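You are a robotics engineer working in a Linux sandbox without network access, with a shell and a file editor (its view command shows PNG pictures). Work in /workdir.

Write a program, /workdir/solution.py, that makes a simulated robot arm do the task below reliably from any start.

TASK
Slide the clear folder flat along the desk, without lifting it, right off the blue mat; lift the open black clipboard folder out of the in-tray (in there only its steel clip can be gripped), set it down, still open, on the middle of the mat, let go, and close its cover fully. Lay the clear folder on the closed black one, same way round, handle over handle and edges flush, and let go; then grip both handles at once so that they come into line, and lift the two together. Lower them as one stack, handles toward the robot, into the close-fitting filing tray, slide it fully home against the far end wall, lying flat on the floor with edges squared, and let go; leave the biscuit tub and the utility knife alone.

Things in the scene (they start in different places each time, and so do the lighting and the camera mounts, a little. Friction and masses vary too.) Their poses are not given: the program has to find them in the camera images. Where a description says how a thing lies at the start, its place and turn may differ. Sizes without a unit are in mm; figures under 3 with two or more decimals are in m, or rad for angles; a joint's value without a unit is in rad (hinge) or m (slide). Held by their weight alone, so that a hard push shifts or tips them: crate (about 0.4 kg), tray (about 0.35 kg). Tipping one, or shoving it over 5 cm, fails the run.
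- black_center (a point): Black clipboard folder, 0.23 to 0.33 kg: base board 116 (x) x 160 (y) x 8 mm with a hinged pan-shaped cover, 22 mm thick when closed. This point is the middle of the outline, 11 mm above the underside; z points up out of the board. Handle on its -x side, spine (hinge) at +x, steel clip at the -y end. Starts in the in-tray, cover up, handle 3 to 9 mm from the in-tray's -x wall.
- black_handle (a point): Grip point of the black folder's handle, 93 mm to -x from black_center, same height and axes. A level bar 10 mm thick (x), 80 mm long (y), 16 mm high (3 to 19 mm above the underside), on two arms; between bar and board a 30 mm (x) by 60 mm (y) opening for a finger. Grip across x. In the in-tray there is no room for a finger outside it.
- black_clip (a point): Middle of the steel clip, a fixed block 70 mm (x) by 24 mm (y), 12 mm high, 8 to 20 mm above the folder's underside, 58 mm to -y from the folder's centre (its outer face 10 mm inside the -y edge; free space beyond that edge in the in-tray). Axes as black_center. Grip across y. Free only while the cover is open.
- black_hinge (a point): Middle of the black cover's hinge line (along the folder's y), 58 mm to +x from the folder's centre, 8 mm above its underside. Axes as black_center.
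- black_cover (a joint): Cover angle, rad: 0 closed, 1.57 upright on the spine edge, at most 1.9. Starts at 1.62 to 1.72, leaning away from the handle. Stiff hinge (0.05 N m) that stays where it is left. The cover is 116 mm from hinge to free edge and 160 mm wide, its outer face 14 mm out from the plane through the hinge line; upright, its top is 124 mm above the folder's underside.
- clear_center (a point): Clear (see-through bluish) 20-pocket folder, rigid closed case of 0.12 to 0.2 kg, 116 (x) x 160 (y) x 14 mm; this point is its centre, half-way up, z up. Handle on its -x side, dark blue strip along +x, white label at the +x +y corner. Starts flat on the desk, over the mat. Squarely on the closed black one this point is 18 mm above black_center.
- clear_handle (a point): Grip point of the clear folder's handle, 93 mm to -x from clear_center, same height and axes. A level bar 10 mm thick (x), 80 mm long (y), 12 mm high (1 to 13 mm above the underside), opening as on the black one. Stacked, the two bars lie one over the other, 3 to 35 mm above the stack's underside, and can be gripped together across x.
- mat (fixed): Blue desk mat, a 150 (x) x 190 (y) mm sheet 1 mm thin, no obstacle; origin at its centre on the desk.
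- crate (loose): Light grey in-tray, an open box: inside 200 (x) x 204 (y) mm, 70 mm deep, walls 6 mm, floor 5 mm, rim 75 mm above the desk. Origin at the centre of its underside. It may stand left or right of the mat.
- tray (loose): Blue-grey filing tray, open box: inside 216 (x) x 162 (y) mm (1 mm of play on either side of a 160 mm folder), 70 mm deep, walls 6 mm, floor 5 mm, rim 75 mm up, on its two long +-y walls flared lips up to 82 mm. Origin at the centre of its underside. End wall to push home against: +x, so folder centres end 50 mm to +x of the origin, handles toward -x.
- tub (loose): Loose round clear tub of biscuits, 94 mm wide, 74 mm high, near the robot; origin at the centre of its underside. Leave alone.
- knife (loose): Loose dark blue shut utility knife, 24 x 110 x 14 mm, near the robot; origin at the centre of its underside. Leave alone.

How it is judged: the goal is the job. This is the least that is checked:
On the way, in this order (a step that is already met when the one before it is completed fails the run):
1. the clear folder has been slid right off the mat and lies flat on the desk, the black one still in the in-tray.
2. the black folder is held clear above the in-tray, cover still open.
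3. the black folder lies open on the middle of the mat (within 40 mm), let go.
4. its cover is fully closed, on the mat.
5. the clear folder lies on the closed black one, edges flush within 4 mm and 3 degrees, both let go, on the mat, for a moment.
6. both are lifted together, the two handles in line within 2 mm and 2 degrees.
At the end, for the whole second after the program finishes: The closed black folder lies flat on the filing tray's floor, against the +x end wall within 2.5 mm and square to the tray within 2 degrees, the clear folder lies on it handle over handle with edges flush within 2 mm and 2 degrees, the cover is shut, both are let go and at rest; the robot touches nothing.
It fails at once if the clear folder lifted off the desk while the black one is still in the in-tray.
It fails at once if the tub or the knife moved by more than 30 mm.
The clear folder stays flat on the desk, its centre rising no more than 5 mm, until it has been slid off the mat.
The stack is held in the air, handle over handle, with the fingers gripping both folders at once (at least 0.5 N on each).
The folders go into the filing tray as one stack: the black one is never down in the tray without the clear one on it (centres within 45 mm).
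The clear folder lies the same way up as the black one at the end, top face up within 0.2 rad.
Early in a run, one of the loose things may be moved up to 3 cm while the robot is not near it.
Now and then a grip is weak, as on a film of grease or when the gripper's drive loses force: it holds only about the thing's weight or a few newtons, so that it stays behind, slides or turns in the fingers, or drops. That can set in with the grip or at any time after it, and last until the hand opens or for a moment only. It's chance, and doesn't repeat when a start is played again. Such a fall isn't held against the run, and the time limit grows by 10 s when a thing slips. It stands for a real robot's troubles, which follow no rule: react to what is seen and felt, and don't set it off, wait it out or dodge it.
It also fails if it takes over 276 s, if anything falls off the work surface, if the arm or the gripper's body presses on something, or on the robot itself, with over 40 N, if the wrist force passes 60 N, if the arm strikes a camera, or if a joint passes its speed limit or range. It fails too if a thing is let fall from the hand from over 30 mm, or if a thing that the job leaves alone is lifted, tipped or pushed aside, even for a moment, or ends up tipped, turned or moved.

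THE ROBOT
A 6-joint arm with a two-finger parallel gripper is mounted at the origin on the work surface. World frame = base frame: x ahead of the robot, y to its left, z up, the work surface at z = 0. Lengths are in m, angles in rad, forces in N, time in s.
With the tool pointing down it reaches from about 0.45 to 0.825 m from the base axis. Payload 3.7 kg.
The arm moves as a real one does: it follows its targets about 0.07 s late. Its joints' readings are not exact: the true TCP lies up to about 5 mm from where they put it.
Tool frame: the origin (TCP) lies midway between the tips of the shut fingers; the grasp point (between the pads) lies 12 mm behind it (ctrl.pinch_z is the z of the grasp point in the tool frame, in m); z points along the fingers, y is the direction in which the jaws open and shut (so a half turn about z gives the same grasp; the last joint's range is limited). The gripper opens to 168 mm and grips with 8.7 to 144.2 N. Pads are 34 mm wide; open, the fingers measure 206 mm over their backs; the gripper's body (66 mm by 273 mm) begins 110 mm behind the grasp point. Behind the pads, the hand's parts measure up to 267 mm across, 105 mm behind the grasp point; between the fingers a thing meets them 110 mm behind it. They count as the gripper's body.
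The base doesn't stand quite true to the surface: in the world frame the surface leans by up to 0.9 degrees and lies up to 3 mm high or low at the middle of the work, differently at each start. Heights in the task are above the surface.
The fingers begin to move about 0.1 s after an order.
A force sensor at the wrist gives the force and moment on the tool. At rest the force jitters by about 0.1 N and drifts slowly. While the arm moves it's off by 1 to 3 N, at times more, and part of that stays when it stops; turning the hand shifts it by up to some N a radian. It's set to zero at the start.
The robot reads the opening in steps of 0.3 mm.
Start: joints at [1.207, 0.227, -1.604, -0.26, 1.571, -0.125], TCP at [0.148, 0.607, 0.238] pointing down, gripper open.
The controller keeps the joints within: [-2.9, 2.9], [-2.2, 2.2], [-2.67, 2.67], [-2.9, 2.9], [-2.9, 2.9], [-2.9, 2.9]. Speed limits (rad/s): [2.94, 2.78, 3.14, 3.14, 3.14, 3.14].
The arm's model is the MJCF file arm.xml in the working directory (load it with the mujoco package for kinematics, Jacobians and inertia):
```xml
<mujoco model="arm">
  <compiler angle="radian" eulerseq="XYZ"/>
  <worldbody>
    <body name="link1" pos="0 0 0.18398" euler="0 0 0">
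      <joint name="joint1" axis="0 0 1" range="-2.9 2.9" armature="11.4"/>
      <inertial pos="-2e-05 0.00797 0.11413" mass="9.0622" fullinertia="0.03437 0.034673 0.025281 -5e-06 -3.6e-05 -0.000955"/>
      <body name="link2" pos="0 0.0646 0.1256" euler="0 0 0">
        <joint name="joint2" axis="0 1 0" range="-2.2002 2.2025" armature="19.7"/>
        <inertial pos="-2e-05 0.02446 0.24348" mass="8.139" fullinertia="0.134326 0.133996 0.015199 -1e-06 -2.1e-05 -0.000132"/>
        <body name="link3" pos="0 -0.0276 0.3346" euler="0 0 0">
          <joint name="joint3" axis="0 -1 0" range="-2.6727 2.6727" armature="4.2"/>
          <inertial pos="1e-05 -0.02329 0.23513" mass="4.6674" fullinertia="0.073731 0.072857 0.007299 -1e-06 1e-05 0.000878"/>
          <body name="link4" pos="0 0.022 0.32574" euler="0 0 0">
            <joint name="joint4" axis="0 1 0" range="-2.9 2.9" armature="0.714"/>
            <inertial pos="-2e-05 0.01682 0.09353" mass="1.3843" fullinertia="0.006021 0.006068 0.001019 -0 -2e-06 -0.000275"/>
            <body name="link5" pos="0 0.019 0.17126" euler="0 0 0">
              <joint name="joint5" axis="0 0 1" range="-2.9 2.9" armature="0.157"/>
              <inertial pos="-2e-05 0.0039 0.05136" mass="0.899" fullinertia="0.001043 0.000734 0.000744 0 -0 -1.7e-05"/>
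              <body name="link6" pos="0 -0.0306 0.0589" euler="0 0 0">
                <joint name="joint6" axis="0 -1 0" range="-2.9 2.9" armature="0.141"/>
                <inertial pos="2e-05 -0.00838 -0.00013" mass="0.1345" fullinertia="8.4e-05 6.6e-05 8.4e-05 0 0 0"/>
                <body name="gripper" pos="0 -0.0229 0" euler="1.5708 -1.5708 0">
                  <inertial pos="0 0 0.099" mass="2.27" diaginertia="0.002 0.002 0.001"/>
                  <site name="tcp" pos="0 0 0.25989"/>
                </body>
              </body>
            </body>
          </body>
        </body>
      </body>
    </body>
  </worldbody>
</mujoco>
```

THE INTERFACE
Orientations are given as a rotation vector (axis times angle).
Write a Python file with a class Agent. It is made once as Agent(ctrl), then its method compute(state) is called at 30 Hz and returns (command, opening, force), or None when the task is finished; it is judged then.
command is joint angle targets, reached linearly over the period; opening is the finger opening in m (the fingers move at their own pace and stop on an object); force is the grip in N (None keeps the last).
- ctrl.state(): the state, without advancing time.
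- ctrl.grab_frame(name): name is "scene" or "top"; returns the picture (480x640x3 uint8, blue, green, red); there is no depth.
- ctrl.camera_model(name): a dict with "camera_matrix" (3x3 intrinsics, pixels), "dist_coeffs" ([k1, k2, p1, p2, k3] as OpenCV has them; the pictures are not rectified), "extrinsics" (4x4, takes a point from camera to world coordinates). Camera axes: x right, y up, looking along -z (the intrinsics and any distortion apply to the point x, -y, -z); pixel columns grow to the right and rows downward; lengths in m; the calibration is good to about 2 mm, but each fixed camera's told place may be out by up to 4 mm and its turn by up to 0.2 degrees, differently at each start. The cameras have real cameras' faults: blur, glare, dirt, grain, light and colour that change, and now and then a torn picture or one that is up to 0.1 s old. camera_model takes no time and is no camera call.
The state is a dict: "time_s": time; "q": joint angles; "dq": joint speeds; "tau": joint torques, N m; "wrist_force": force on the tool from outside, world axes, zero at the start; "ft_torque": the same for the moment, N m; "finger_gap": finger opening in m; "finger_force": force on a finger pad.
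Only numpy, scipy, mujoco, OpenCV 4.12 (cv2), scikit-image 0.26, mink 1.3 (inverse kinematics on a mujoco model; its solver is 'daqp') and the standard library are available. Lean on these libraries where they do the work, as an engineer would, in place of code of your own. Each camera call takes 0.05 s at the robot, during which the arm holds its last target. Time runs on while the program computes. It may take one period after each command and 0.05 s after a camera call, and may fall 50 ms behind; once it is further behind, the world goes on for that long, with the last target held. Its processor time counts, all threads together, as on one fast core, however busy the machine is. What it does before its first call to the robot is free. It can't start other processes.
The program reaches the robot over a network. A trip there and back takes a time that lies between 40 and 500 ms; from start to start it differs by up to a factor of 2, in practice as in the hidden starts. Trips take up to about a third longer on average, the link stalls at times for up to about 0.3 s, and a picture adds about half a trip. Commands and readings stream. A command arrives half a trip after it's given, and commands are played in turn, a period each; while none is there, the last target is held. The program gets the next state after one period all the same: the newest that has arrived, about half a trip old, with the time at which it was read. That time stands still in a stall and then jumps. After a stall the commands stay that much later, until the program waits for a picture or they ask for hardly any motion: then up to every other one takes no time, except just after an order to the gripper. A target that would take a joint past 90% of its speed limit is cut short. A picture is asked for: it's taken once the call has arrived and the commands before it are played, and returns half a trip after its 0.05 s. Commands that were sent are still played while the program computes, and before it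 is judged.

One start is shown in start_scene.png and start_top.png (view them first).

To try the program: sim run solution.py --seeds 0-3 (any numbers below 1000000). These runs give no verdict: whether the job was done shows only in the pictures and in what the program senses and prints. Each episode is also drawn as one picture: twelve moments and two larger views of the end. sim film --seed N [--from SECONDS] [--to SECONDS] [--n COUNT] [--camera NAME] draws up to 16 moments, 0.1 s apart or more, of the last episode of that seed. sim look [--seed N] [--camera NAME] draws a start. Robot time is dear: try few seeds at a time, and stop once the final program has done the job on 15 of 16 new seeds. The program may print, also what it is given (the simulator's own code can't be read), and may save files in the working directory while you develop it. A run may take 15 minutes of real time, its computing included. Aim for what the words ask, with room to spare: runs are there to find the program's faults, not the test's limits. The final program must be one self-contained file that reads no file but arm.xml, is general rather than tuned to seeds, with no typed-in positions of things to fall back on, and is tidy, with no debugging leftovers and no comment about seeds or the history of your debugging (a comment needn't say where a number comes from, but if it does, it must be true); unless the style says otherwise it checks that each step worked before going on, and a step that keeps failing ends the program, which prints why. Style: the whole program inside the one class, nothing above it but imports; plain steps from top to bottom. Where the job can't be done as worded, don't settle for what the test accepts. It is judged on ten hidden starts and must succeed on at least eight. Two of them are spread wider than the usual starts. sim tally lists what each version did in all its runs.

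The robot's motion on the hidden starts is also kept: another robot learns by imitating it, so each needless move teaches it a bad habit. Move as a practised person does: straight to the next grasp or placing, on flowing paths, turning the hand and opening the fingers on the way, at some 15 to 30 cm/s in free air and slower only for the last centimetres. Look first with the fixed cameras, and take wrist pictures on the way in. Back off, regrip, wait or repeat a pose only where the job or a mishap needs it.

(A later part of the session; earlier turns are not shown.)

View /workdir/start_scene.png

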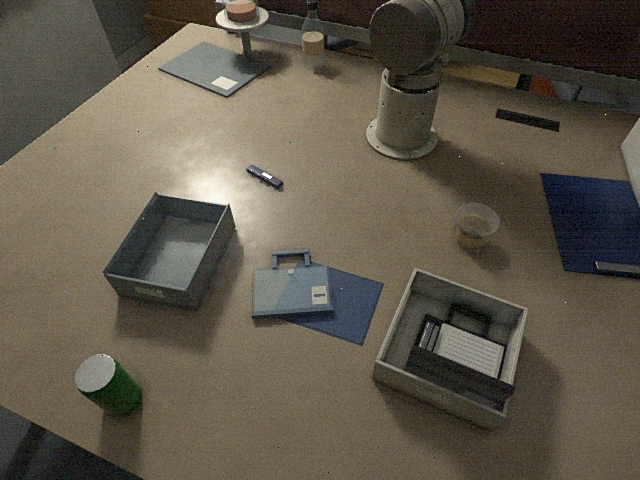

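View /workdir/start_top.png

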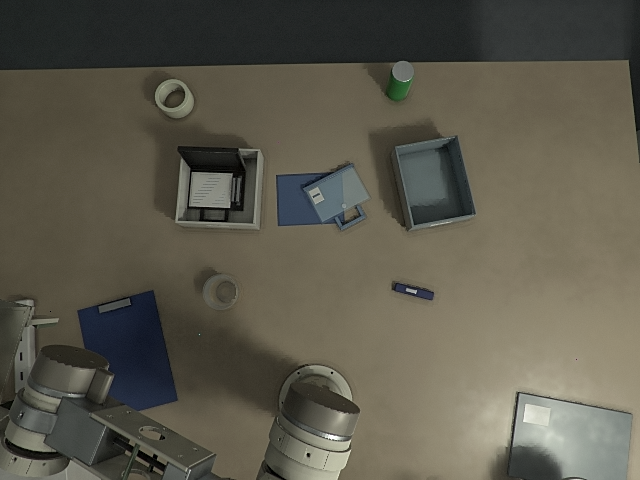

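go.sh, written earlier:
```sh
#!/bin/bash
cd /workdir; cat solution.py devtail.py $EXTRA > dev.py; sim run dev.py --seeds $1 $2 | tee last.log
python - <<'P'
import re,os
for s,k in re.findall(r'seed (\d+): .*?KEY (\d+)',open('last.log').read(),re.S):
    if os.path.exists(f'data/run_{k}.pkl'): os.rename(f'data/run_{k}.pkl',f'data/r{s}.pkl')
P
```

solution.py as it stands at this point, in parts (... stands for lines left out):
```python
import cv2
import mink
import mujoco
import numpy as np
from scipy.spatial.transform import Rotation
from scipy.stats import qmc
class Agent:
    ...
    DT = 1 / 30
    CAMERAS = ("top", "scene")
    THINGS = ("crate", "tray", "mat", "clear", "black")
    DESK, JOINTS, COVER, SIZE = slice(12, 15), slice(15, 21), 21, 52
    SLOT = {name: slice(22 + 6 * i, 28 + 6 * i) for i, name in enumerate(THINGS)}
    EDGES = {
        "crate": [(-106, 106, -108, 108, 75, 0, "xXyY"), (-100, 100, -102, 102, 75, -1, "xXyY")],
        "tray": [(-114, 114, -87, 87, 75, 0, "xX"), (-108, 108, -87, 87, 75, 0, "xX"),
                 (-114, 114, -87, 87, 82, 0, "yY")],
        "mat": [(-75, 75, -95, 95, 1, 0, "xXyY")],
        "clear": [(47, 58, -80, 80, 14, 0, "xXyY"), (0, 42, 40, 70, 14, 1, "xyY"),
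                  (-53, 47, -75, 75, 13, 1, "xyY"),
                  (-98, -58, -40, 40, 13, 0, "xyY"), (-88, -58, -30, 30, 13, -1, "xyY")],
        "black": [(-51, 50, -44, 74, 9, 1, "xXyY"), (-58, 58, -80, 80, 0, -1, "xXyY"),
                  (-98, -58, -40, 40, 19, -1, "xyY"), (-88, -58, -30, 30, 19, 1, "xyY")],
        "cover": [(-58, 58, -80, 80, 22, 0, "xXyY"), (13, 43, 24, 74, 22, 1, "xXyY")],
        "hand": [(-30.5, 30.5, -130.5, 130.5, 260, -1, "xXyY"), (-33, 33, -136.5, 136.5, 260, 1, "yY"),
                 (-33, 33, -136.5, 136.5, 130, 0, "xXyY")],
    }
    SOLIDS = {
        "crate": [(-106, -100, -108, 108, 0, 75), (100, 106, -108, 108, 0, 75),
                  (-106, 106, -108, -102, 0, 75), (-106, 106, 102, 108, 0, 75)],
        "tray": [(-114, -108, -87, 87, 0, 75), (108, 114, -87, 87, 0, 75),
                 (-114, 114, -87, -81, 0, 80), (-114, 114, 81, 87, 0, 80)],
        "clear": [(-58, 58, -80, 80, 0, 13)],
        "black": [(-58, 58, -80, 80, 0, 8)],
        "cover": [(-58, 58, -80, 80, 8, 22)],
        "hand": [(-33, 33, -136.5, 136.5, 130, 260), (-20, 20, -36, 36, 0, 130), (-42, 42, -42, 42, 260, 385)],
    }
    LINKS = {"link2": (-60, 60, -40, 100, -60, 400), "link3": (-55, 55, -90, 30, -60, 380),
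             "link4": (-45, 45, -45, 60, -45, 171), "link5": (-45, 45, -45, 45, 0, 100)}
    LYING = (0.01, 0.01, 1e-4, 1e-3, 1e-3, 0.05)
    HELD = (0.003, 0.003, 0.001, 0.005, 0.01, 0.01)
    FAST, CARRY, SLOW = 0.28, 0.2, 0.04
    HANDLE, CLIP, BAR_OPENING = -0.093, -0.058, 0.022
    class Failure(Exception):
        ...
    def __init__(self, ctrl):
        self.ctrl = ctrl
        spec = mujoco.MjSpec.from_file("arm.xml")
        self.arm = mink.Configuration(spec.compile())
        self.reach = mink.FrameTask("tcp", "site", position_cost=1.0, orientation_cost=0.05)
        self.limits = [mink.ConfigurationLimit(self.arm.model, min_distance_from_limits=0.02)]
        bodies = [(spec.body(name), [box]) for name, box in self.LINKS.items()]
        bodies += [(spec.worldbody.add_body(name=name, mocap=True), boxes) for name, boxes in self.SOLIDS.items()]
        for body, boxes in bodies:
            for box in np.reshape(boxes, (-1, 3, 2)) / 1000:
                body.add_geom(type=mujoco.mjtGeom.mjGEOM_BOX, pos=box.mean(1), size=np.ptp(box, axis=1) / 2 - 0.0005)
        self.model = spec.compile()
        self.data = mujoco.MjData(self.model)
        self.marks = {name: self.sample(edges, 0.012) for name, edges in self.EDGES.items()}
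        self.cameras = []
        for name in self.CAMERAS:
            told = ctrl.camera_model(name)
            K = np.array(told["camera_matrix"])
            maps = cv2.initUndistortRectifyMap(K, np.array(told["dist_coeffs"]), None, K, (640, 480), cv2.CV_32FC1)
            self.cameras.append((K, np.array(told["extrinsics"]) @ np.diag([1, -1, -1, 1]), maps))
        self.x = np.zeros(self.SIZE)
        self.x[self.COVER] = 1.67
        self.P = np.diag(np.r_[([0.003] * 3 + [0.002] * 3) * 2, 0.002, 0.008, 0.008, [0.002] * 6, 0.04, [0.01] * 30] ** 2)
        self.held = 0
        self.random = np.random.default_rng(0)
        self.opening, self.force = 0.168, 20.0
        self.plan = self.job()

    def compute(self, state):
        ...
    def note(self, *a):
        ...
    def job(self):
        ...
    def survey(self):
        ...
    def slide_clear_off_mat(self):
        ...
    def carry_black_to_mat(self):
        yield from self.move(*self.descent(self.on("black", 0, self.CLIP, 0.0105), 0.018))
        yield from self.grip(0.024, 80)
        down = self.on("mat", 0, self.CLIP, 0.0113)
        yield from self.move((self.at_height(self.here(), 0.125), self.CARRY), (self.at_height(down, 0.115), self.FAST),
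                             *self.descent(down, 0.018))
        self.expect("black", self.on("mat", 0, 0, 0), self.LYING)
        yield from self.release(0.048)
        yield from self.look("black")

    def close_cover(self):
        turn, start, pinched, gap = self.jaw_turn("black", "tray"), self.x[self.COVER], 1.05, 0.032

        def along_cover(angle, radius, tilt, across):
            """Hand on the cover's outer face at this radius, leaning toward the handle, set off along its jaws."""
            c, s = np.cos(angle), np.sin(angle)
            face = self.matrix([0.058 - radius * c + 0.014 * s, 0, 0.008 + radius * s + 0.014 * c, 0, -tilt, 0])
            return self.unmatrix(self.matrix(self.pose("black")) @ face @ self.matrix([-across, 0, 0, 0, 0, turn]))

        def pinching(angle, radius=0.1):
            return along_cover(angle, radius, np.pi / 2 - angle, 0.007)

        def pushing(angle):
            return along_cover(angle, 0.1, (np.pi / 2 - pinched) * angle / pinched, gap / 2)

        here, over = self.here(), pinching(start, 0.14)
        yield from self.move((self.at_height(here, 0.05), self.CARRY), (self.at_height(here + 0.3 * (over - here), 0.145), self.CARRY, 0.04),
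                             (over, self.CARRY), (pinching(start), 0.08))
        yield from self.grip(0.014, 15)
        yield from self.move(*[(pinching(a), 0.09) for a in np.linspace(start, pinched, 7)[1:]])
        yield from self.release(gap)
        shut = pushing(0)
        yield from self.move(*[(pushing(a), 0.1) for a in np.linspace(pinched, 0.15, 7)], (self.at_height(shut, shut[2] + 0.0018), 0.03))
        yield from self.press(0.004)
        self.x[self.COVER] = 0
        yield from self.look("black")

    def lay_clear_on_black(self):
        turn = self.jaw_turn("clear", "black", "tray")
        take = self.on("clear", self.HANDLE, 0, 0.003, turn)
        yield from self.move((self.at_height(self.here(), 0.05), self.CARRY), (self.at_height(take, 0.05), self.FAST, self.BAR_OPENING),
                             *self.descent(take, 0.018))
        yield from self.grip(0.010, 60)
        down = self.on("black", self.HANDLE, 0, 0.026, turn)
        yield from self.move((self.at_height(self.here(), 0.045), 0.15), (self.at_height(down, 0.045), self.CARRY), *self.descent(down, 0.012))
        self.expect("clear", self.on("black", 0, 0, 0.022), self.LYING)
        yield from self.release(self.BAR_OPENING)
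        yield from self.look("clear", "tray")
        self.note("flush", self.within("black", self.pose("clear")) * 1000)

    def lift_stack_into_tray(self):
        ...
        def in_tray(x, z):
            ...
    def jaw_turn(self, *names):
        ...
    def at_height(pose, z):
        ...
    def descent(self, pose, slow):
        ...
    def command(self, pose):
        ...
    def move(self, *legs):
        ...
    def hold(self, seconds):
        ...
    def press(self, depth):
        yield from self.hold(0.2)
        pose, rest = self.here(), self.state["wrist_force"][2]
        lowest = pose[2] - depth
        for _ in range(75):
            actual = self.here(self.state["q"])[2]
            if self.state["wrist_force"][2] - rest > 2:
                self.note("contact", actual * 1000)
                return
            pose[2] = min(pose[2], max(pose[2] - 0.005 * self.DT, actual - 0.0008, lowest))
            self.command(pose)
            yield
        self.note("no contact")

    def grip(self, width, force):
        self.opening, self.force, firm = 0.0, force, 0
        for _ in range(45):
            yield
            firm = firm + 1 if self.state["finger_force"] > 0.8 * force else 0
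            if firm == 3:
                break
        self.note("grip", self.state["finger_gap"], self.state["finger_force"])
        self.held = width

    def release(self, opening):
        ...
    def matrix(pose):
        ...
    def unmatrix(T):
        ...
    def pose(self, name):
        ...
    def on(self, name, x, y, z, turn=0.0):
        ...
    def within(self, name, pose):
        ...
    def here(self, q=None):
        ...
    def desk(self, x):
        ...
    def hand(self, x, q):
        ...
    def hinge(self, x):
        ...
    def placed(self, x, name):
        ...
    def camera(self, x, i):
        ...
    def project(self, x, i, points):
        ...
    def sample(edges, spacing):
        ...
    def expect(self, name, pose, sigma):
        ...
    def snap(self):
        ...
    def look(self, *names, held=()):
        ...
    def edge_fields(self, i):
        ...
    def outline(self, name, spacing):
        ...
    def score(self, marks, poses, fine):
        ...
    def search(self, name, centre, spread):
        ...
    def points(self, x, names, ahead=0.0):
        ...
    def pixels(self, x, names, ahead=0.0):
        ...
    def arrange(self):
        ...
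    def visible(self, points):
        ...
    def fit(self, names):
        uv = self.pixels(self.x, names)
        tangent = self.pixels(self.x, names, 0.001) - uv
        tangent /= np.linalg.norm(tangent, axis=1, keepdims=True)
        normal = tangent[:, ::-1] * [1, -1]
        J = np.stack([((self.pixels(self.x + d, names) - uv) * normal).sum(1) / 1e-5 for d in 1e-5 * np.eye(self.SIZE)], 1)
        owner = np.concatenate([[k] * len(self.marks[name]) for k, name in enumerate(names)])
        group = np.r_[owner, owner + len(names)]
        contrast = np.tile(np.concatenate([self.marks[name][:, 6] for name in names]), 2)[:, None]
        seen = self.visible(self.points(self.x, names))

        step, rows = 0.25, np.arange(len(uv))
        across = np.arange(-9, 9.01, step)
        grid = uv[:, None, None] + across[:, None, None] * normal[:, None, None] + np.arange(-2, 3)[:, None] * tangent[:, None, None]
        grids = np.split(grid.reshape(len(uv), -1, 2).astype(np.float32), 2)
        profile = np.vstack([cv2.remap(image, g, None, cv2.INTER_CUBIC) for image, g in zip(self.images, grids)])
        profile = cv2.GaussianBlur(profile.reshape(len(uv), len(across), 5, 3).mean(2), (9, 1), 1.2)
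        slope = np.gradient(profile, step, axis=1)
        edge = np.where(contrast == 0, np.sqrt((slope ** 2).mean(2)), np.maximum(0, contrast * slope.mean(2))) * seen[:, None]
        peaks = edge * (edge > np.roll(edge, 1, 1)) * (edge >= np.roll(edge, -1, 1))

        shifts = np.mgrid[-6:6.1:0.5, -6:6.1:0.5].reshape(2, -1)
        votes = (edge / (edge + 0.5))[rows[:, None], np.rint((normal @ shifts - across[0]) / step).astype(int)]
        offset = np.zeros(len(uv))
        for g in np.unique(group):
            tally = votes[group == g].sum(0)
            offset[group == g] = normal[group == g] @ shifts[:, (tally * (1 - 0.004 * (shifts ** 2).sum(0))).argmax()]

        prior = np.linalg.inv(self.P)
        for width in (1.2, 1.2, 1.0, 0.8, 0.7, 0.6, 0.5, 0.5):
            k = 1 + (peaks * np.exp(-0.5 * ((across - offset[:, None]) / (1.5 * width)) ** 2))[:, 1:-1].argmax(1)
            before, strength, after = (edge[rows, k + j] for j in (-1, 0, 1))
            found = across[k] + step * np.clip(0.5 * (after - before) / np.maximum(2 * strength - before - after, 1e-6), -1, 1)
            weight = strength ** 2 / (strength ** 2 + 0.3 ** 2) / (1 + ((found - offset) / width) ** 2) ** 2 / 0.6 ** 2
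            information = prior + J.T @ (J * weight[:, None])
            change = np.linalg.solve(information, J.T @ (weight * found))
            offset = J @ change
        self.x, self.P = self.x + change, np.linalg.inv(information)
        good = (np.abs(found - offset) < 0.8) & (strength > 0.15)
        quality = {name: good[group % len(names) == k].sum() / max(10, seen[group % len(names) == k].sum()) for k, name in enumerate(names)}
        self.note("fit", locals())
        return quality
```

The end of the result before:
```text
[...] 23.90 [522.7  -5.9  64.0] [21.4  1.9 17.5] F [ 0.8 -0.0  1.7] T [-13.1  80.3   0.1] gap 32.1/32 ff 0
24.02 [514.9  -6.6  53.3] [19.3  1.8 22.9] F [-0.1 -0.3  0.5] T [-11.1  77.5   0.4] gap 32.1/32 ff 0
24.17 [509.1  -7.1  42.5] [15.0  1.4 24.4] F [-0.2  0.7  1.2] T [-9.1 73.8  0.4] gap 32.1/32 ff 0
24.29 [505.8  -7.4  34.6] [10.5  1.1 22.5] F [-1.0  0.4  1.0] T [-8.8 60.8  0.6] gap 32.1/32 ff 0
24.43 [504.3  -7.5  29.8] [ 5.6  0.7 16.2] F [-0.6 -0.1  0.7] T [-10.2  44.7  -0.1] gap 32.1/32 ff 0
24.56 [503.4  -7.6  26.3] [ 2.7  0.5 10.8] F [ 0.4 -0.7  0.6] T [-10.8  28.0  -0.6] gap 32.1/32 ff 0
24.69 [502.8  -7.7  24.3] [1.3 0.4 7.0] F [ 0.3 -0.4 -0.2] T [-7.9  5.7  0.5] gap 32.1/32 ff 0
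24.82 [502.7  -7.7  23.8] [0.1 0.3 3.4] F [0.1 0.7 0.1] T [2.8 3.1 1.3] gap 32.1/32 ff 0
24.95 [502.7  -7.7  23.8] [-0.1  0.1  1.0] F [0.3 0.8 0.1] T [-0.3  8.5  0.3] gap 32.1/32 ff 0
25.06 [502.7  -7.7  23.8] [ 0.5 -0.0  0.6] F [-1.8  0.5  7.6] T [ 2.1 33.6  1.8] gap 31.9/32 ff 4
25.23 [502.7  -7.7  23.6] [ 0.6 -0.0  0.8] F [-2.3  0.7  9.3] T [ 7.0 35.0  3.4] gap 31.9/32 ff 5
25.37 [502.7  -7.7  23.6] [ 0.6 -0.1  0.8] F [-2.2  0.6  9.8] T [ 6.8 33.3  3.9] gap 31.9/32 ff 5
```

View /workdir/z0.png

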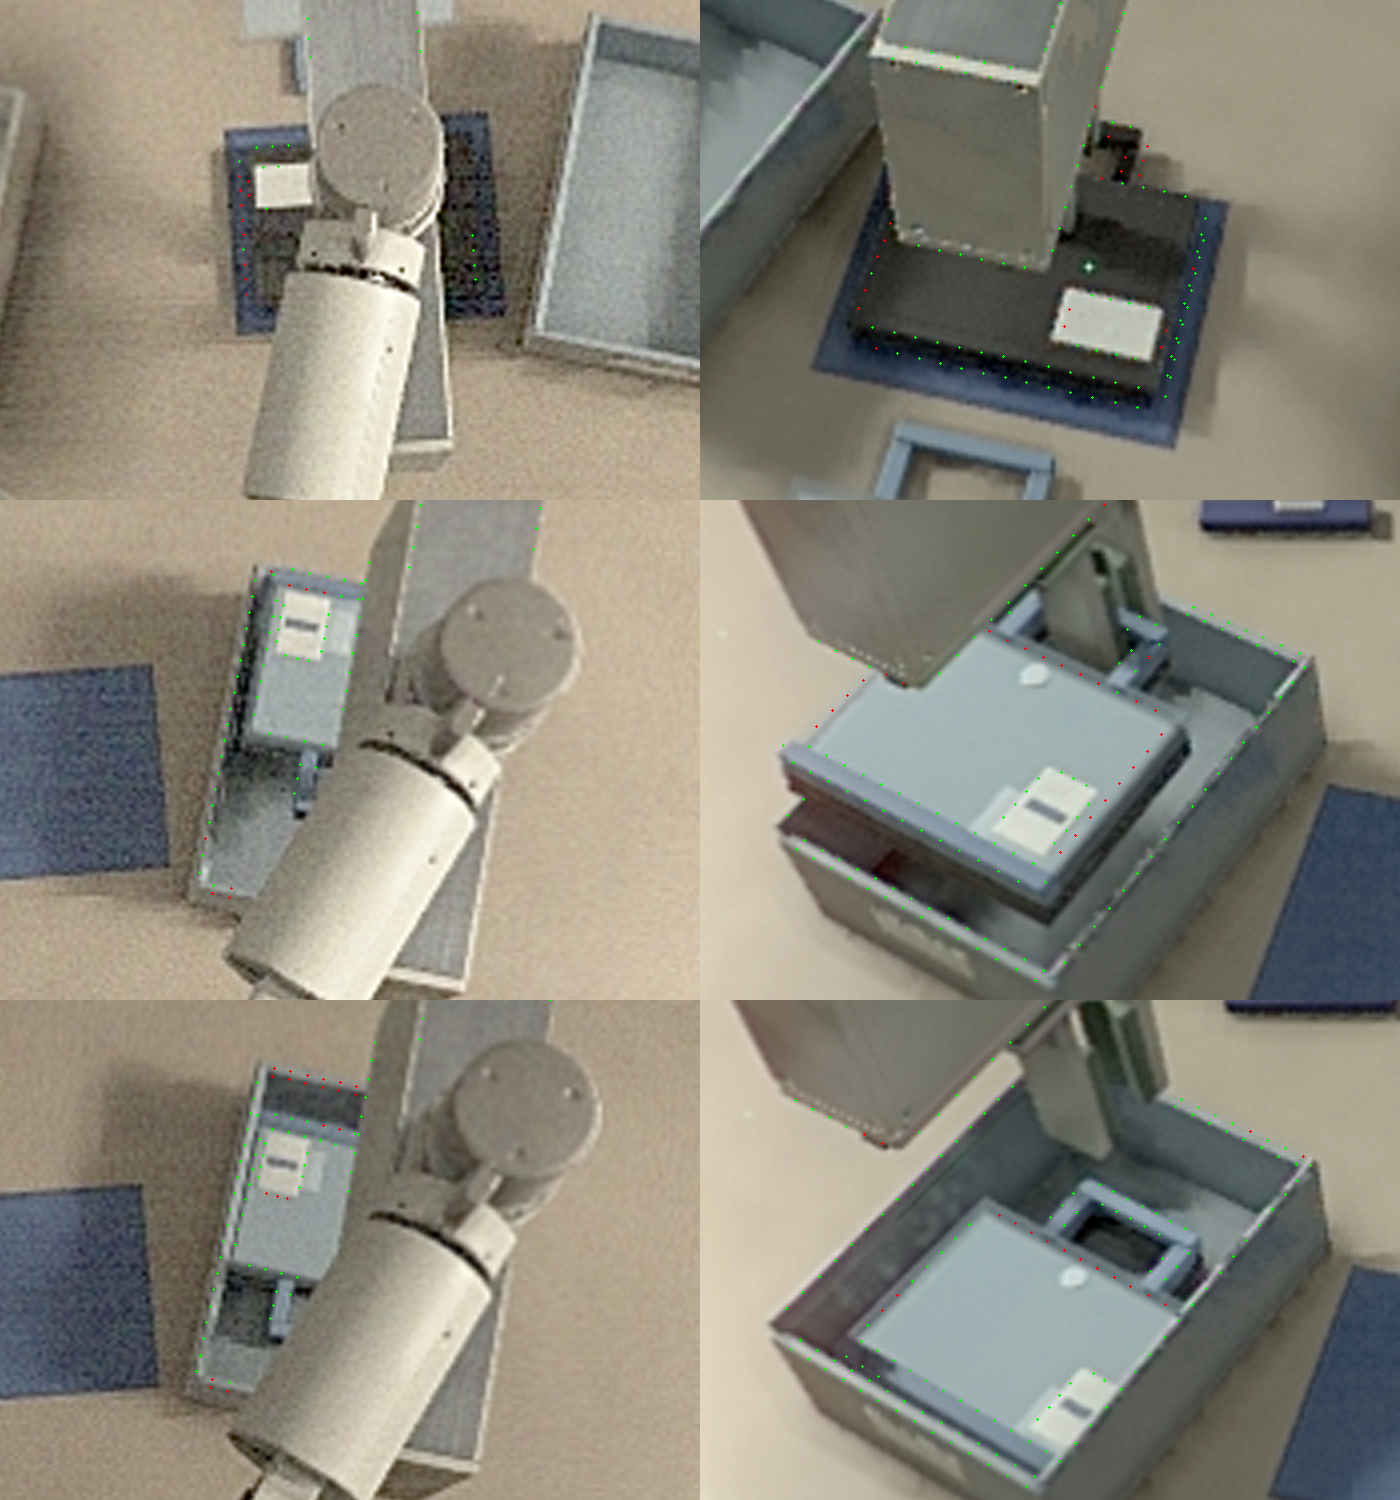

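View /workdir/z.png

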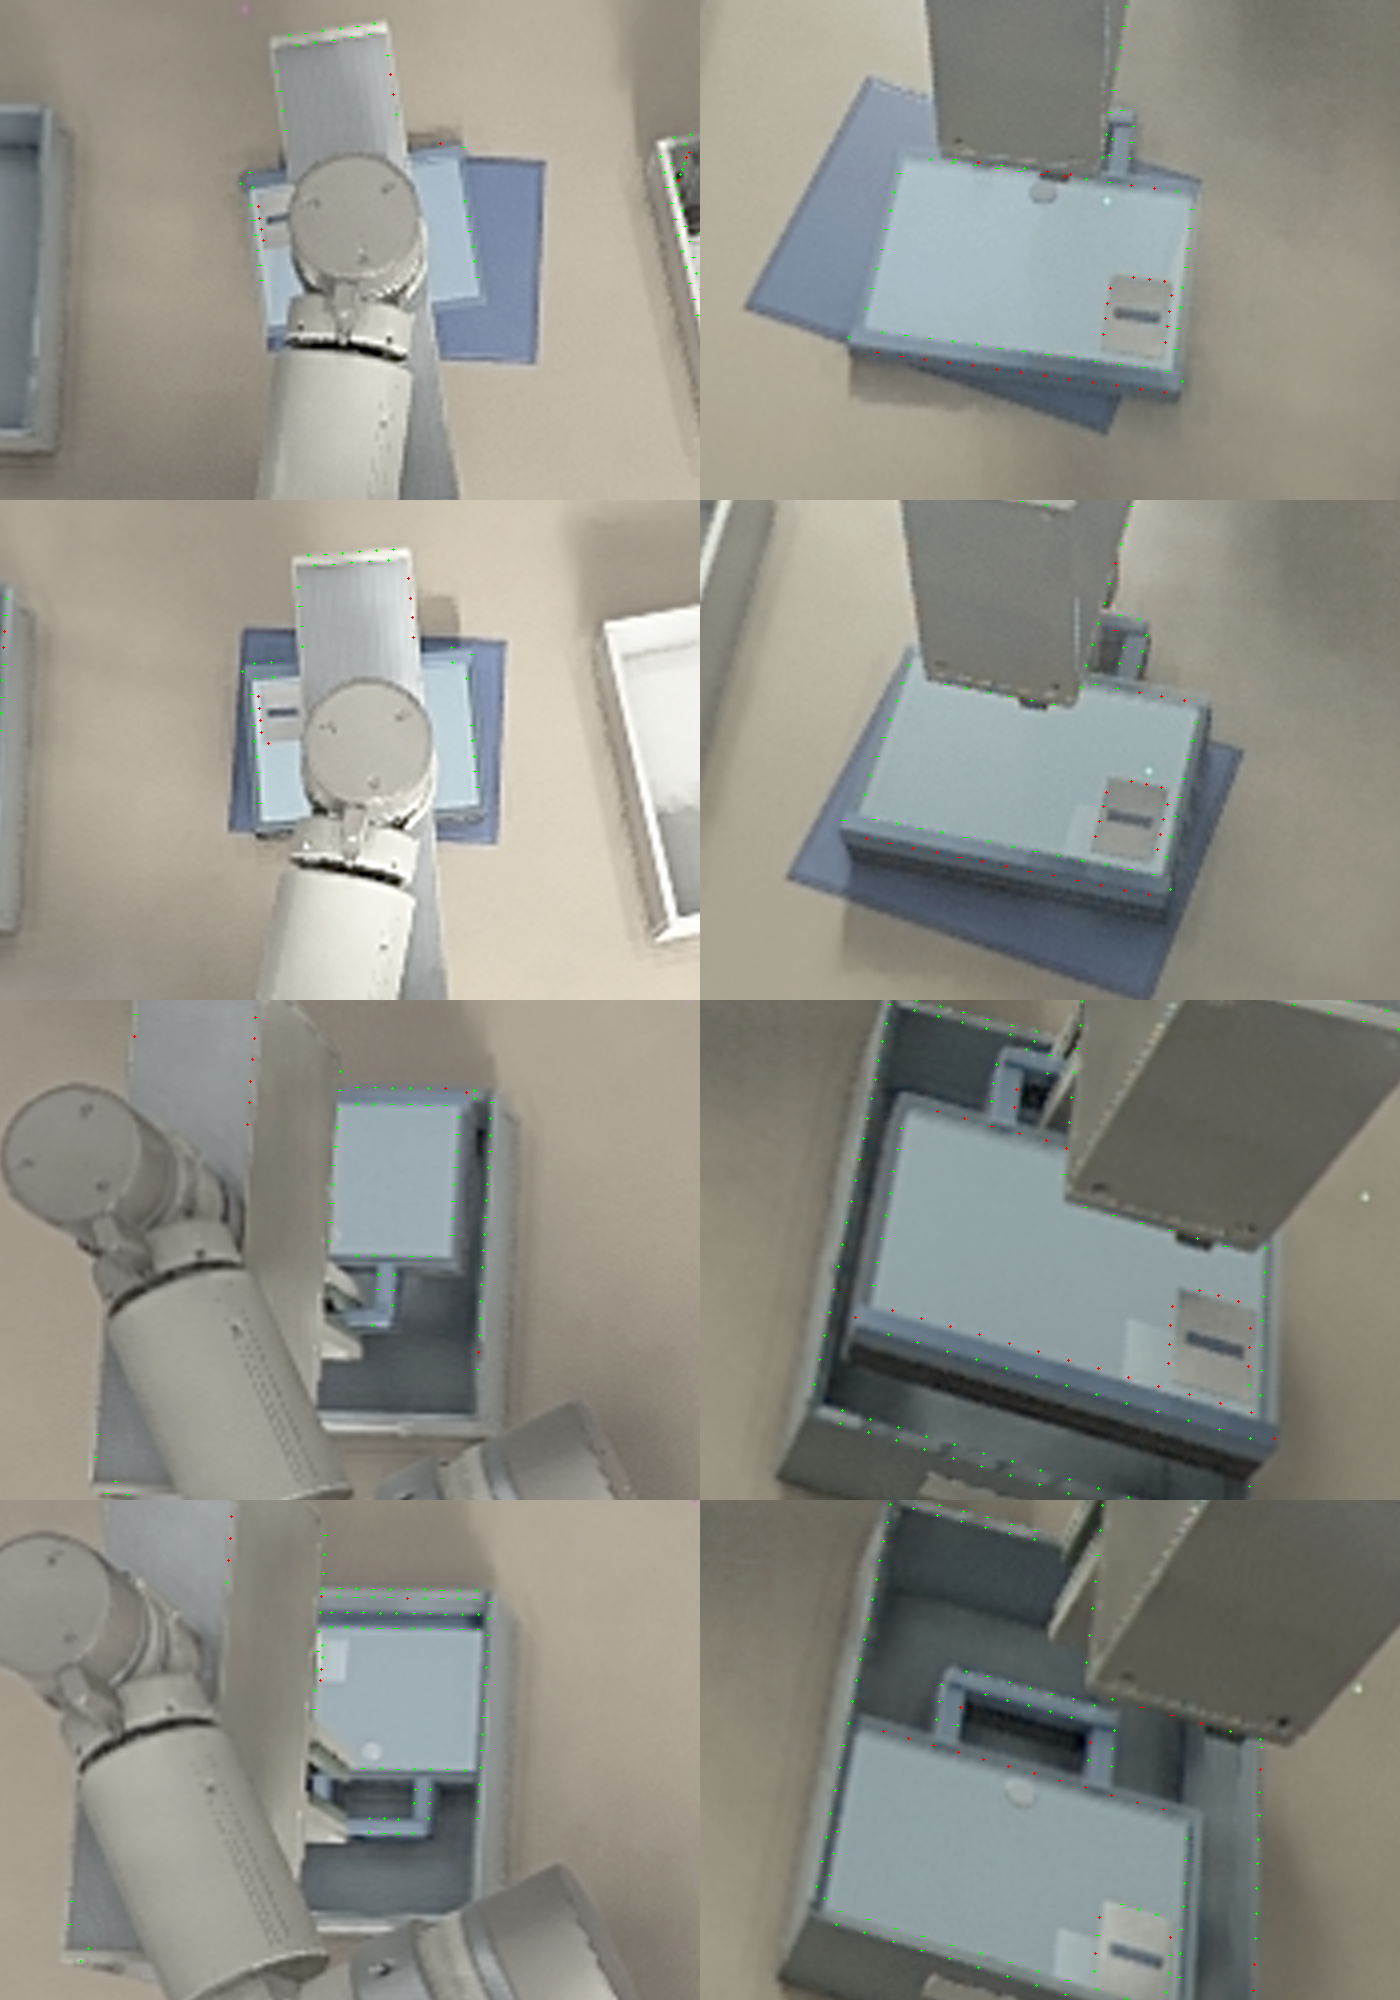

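```bash
cd /workdir; python - <<'E'
s=open('solution.py').read()
s=s.replace('''        yield from self.move(*[(pinching(a), 0.09) for a in np.linspace(start, pinched, 7)[1:]])
        yield from self.release(gap)
        shut = pushing(0)
        yield from self.move(*[(pushing(a), 0.1) for a in np.linspace(pinched, 0.15, 7)], (self.at_height(shut, shut[2] + 0.0018), 0.03))
        yield from self.press(0.004)''','''        self.held = 0
        swing = [(pinching(a, 0.101), 0.07) for a in np.linspace(start, pinched + 0.1, 7)[1:]]
        push = [(pushing(a), 0.09) for a in np.linspace(pinched - 0.15, 0.15, 6)]
        shut = pushing(0)
        yield from self.move(*swing, (pinching(pinched, 0.101), 0.05, gap), *push, (self.at_height(shut, shut[2] + 0.003), 0.025))
        yield from self.press(0.006)''')
s=s.replace('return along_cover(angle, 0.1, (np.pi / 2 - pinched) * angle / pinched, gap / 2)','return along_cover(angle, 0.1, (np.pi / 2 - pinched) * angle / pinched, gap / 2)')
s=s.replace('''        yield from self.hold(0.2)
        pose, rest = self.here(), self.state["wrist_force"][2]''','''        pose, rest = self.here(), self.tare''').replace('''        self.opening, self.force, firm = 0.0, force, 0''','''        self.opening, self.force, firm, self.tare = 0.0, force, 0, self.state["wrist_force"][2]''').replace('rest > 2:','rest > 3:')
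s=s.replace('self.note("contact", actual * 1000)','self.note("contact", actual * 1000); self.note("released", self.state["q"])')
s=s.replace('''        self.expect("black", self.on("mat", 0, 0, 0), self.LYING)
''','''        self.expect("black", self.on("mat", 0, 0, 0), self.LYING)
        self.note("released", self.q.copy())
''').replace('''        self.expect("clear", self.on("black", 0, 0, 0.022), self.LYING)
''','''        self.expect("clear", self.on("black", 0, 0, 0.022), self.LYING)
        self.note("released", self.q.copy())
''').replace('0, self.CLIP, 0.0105','0, self.CLIP, 0.011').replace('0.0113','0.0118')
s=s.replace('(0, 42, 40, 70, 14, 1, "xyY")','(0, 42, 40, 70, 14, 0, "xyY")').replace('(-58, 58, -80, 80, 0, -1, "xXyY"),\n','\n')
s=s.replace('strength ** 2 + 0.3 ** 2','strength ** 2 + 0.7 ** 2').replace('edge / (edge + 0.5)','edge / (edge + 1.5)')
open('solution.py','w').write(s)
E
./go.sh 3-8 | cut -c1-230
```

```text
seed 3: ran (19.0 s, 2.23 s of it while the program computed)
  peaks (forces smoothed over 0.04 s; joint_speed as a share of its limit): {'wrist_N': 5.57, 'joint_speed': 0.3}
  printed:
    KEY 76174
    0.0 fit#0 crate 0.99 [-0.9 -0.5 -0.5] tray 1.00 [ 0.4  0.9 -7.1] mat 1.00 [-1.3 -0.5  0.1] clear 0.82 [-1.4  0.2 -2.9] black 0.76 [ 1.3 -2.9 13.5] cover 0.73 dhand [3.2 0.3 5.1] cover 1.634
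    5.2 fit#1 clear 0.80 [-0.6 -0.1  6.1] crate 0.98 [0.3 0.6 0.8] black 0.70 [-1.3 -3.3  1.5] cover 0.76 hand 0.83 dhand [ 2.7 -0.2  3.4] cover 1.633
    7.6 grip 0.009842 20.000789165496826
    12.2 fit#2 clear 0.88 [-0.6  1.  -4.3] crate 0.95 [-1.   0.9 -2.5] black 0.58 [ 2.5 -5.4 -3.6] tray 0.95 [-0.3  0.2 -0.7] cover 0.69 hand 0.86 dhand [0.6 0.8 0.9] cover 1.632
    14.9 grip 0.023569 79.91635322570801
    17.0 fit#3 hand 0.90 dhand [-0.1  0.2  0.1] cover 1.632
    Stopped: slip
seed 4: ran (18.47 s, 2.03 s of it while the program computed)
  peaks (forces smoothed over 0.04 s; joint_speed as a share of its limit): {'wrist_N': 11.7, 'joint_speed': 0.62}
  printed:
    KEY 37609
    0.0 fit#0 crate 0.97 [  0.8   0.3 -16.5] tray 0.94 [0.7 1.9 3. ] mat 0.96 [ -1.3   1.6 -50.4] clear 0.90 [ 1.2  0.6 -4.9] black 0.85 [0.7 0.8 1.1] cover 0.84 dhand [-1.6  0.3 -3.8] cover 1.658
    5.4 fit#1 clear 0.90 [ 1.2 -0.1 -0.1] crate 0.94 [ 1.3  0.9 -3.3] black 0.79 [ 1.7  1.3 -9.7] cover 0.79 hand 0.94 dhand [ 0.7 -0.5  1.3] cover 1.657
    7.8 grip 0.009842 20.000431537628174
    12.0 fit#2 clear 0.83 [ 0.7 -0.7 -6.5] crate 0.93 [-0.1 -0.6 -8.8] black 0.82 [ 3.5 -2.4 16.1] tray 0.93 [ 0.3 -0.3  3.7] cover 0.69 hand 0.80 dhand [1.4 0.4 1. ] cover 1.659
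    14.6 grip 0.023569 79.96628880500793
    16.6 fit#3 hand 0.82 dhand [0.2 0.  0.1] cover 1.659
    Stopped: slip
seed 5: ran (44.12 s, 2.51 s of it while the program computed)
  peaks (forces smoothed over 0.04 s; joint_speed as a share of its limit): {'wrist_N': 23.82, 'joint_speed': 0.59}
  printed:
    KEY 17561
    0.0 fit#0 crate 0.93 [-3.2 -0.1 -1.5] tray 0.97 [ 1.1  1.7 -2.6] mat 1.00 [-0.5  0.1  3.1] clear 0.90 [0.2 0.8 1. ] black 0.83 [ 1.  -4.8 -6.1] cover 0.85 dhand [-0.4  2.8 -6.9] cover 1.704
    5.0 fit#1 clear 0.86 [-0.4  0.1  1.9] crate 0.96 [-2.2  0.5  5.9] black 0.86 [ -0.4  -4.5 -15.3] cover 0.94 hand 0.80 dhand [ 1.3 -0.1  1.9] cover 1.705
    7.4 grip 0.009842 20.00277668237686
    12.2 fit#2 clear 0.80 [ 0.5 -0.1 -7. ] crate 0.94 [-0.1  0.6  6.7] black 0.76 [-1.3 -2.   9. ] tray 0.95 [0.1 0.4 0.9] cover 0.89 hand 0.74 dhand [ 0.8 -0.5  1. ] cover 1.705
    14.9 grip 0.023569 79.86911058425903
    18.4 fit#3 black 0.90 [ 0.4 -0.  -1.7] cover 0.83 hand 0.78 dhand [0.6 0.1 0.1] cover 1.706
    21.9 grip 0.013727 14.987661838531494
    26.1 contact 22.595924416410536
    26.2 fit#4 black 0.50 [-0.1 -0.5 -1. ] cover 0.98 hand 0.77 dhand [-0.4 -0.1 -0.2] cover -0.000
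    29.2 grip 0.009324 60.002185106277466
    31.9 fit#5 clear 0.92 [-1.1  0.5 -0.1] tray 0.90 [-0.7 -2.6 -2. ] hand 0.76 dhand [-0.1 -0.1 -0.1] cover -0.000
    31.9 flush [ 0.8  0.3 22.   0.  -0.  -5.9]
    33.9 grip 0.009583 110.00056117773056
    36.4 fit#6 tray 0.92 [-0.5  0.  14.6] clear 0.93 [ 0.1 -0.7  3.1] hand 0.80 dhand [ 0.3  0.7 -0. ] cover -0.000
    36.4 off [  -93.8     0.9   -14.8     1.6     0.6 -1567.9] [ 38.8  -2.9 114.6   0.3   1.9  -3.3]
    42.0 fit#7 tray 0.97 [-0.6 -0.   1.5] clear 0.90 [ 0.  -0.  -5.2] hand 0.86 dhand [0.3 0.1 0.4] cover -0.000
    42.0 end [50.1 -1.1 27.  -0.  -0.1  2.7]
seed 6: ran (42.59 s, 2.42 s of it while the program computed)
  peaks (forces smoothed over 0.04 s; joint_speed as a share of its limit): {'wrist_N': 14.93, 'joint_speed': 0.59}
  printed:
    KEY 22029
    0.0 fit#0 crate 0.96 [-0.2  0.8 -1.1] tray 0.95 [ 1.3 -0.  -3.7] mat 1.00 [0.5 0.4 8.1] clear 0.90 [ 0.4 -0.6 -5.7] black 0.78 [ 2.1 -1.  -2.7] cover 0.84 dhand [-1.4  0.8 -4.4] cover 1.635
    4.8 fit#1 clear 0.94 [ -0.9   1.2 -10.1] crate 0.97 [-1.3  0.5 -9. ] black 0.71 [ -1.3  -0.1 -11.6] cover 0.83 hand 0.96 dhand [ 1.3 -0.2  2.3] cover 1.633
    6.9 grip 0.009842 20.002976953983307
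    11.6 fit#2 clear 0.82 [ 0.4 -0.3 -2.4] crate 0.97 [-0.7 -1.2 -4.2] black 0.65 [  2.9  -1.7 -12.5] tray 0.95 [ 0.1 -0.2 -1.7] cover 0.61 hand 0.89 dhand [0.6 0.7 0.5] cover 1.633
    14.1 grip 0.023569 79.9921452999115
    17.8 fit#3 black 0.95 [-0.7  1.   0.8] cover 0.67 hand 0.86 dhand [ 0.1  0.8 -0.1] cover 1.633
    21.3 grip 0.013727 14.956561625003815
    25.2 contact 22.914590778204705
    25.3 fit#4 black 0.70 [-0.6  0.8 -4.5] cover 0.87 hand 0.92 dhand [ 0.2 -0.2  0.1] cover 0.000
    28.1 grip 0.009324 60.00199735164642
    30.8 fit#5 clear 0.76 [ 3.8  0.1 12.8] tray 0.94 [-0.2 -0.   1.1] hand 0.92 dhand [-0.  -0.1  0. ] cover 0.000
    30.8 flush [ 6.7  0.4 22.   0.   0.   3.9]
    32.9 grip 0.009583 109.9880638718605
    35.1 fit#6 tray 0.84 [-1.7 -2.5 19.4] clear 0.57 [ 1.3  1.1 -0.2] hand 0.83 dhand [-0.2  0.   0. ] cover 0.000
    35.1 off [ -101.1    -1.2   -16.4     5.5     0.  -1574.7] [ 46.6   3.1 115.9   0.1   5.4  -9.4]
    40.7 fit#7 tray 0.94 [-0.6 -0.6 -4.6] clear 0.76 [-1.9  1.7 -4. ] hand 0.81 dhand [ 0.  -0.2  0. ] cover 0.000
    40.7 end [50.4  1.1 27.   0.2  0.  -2. ]
seed 7: ran (18.62 s, 2.0 s of it while the program computed)
  peaks (forces smoothed over 0.04 s; joint_speed as a share of its limit): {'wrist_N': 20.64, 'joint_speed': 0.3}
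  printed:
    KEY 15229
    0.0 fit#0 crate 0.92 [-1.1 -0.  -1.2] tray 0.98 [ 1.9 -1.1 -8.6] mat 1.00 [-0.2 -1.   0.4] clear 0.84 [-0.4 -0.2 -6. ] black 0.86 [ 0.1  0.2 28.9] cover 0.93 dhand [ 0.7  2.5 -5.3] cover 1.679
    5.3 fit#1 clear 0.78 [ 0.1 -0.2  4.9] crate 0.95 [0.1 0.4 6.5] black 0.85 [ 1.4  1.5 19.9] cover 0.93 hand 0.89 dhand [ 1.3 -0.7  1.6] cover 1.679
    7.6 grip 0.009842 20.00110924243927
    11.8 fit#2 clear 0.90 [-0.3  0.5 -4.1] crate 0.95 [-1.7  0.   1.1] black 0.80 [ 1.2  0.7 15.4] tray 0.98 [-0.   0.2 -0.1] cover 0.78 hand 0.82 dhand [0.3 0.3 0.2] cover 1.680
    14.6 grip 0.023569 79.99749183654785
    16.7 fit#3 hand 0.84 dhand [ 0.3 -0.1  0. ] cover 1.680
    Stopped: slip
seed 8: ran (44.22 s, 2.57 s of it while the program computed)
  peaks (forces smoothed over 0.04 s; joint_speed as a share of its limit): {'wrist_N': 15.5, 'joint_speed': 0.61}
  printed:
    KEY 96844
    0.0 fit#0 crate 0.88 [-2.4  2.9  3.4] tray 0.97 [-0.9 -1.3 -1.1] mat 0.98 [-0.6 -0.5 -7.1] clear 0.92 [-0.8  0.3 -6.2] black 0.71 [-0.9 -0.8 -4.2] cover 0.95 dhand [-0.9 -0.4  1.1] cover 1.680
    5.4 fit#1 clear 0.87 [-2.3  1.3  1.3] crate 0.94 [-1.9  1.8 -1.4] black 0.78 [-1.3  2.1  9.1] cover 0.90 hand 0.84 dhand [ 1.8 -1.1  2.2] cover 1.680
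    7.9 grip 0.009842 20.002707839012146
    12.1 fit#2 clear 0.85 [ 0.5 -0.8 -5.9] crate 0.88 [ -0.1  -0.8 -16.8] black 0.38 [ 1.3 -2.3 22.6] tray 0.96 [ 0.8 -0.5  1.1] cover 0.95 hand 0.69 dhand [ 1.3 -0.   0.3] cover 1.680
    14.9 grip 0.023569 79.93430614471436
    18.7 fit#3 black 0.94 [-3.1 -0.6  0.3] cover 0.92 hand 0.93 dhand [0.3 0.7 0.1] cover 1.681
    22.3 grip 0.013727 14.999114871025085
    26.5 contact 22.540963025810335
    26.6 fit#4 black 0.70 [ 0.7 -0.1  5.9] cover 0.91 hand 0.97 dhand [-0.   0.1  0.1] cover 0.000
    29.6 grip 0.009324 60.001553893089294
    32.3 fit#5 clear 0.94 [-0.8  0.8  4.9] tray 0.95 [ 0.4  0.3 -0.2] hand 0.96 dhand [ 0.2 -0.   0.1] cover 0.000
    32.3 flush [ 0.6  0.1 22.   0.   0.  -2.3]
    34.4 grip 0.009583 109.99954998493195
    36.6 fit#6 tray 0.91 [ -1.5  -0.2 -11.8] clear 0.76 [1.8 0.5 1.4] hand 0.90 dhand [0.  0.4 0.1] cover 0.000
    36.6 off [ -95.4   -0.4  -15.1   -0.     0.3 1571.6] [ 41.    0.5 115.1   0.6   0.4   1.2]
    42.2 fit#7 tray 0.97 [ 0.5 -0.5 -3.1] clear 0.85 [-0.   1.4 -9.1] hand 0.82 dhand [ 0.2 -0.2  0.1] cover 0.000
    42.2 end [50.  -1.6 27.   0.2 -0.1 -8.4]
seed 3 drawn, picture: /workdir/pics/film_37_3.png
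seed 4 drawn, picture: /workdir/pics/film_37_4.png
seed 5 drawn, picture: /workdir/pics/film_37_5.png
seed 6 drawn, picture: /workdir/pics/film_37_6.png
seed 7 drawn, picture: /workdir/pics/film_37_7.png
seed 8 drawn, picture: /workdir/pics/film_37_8.png
6 run
```

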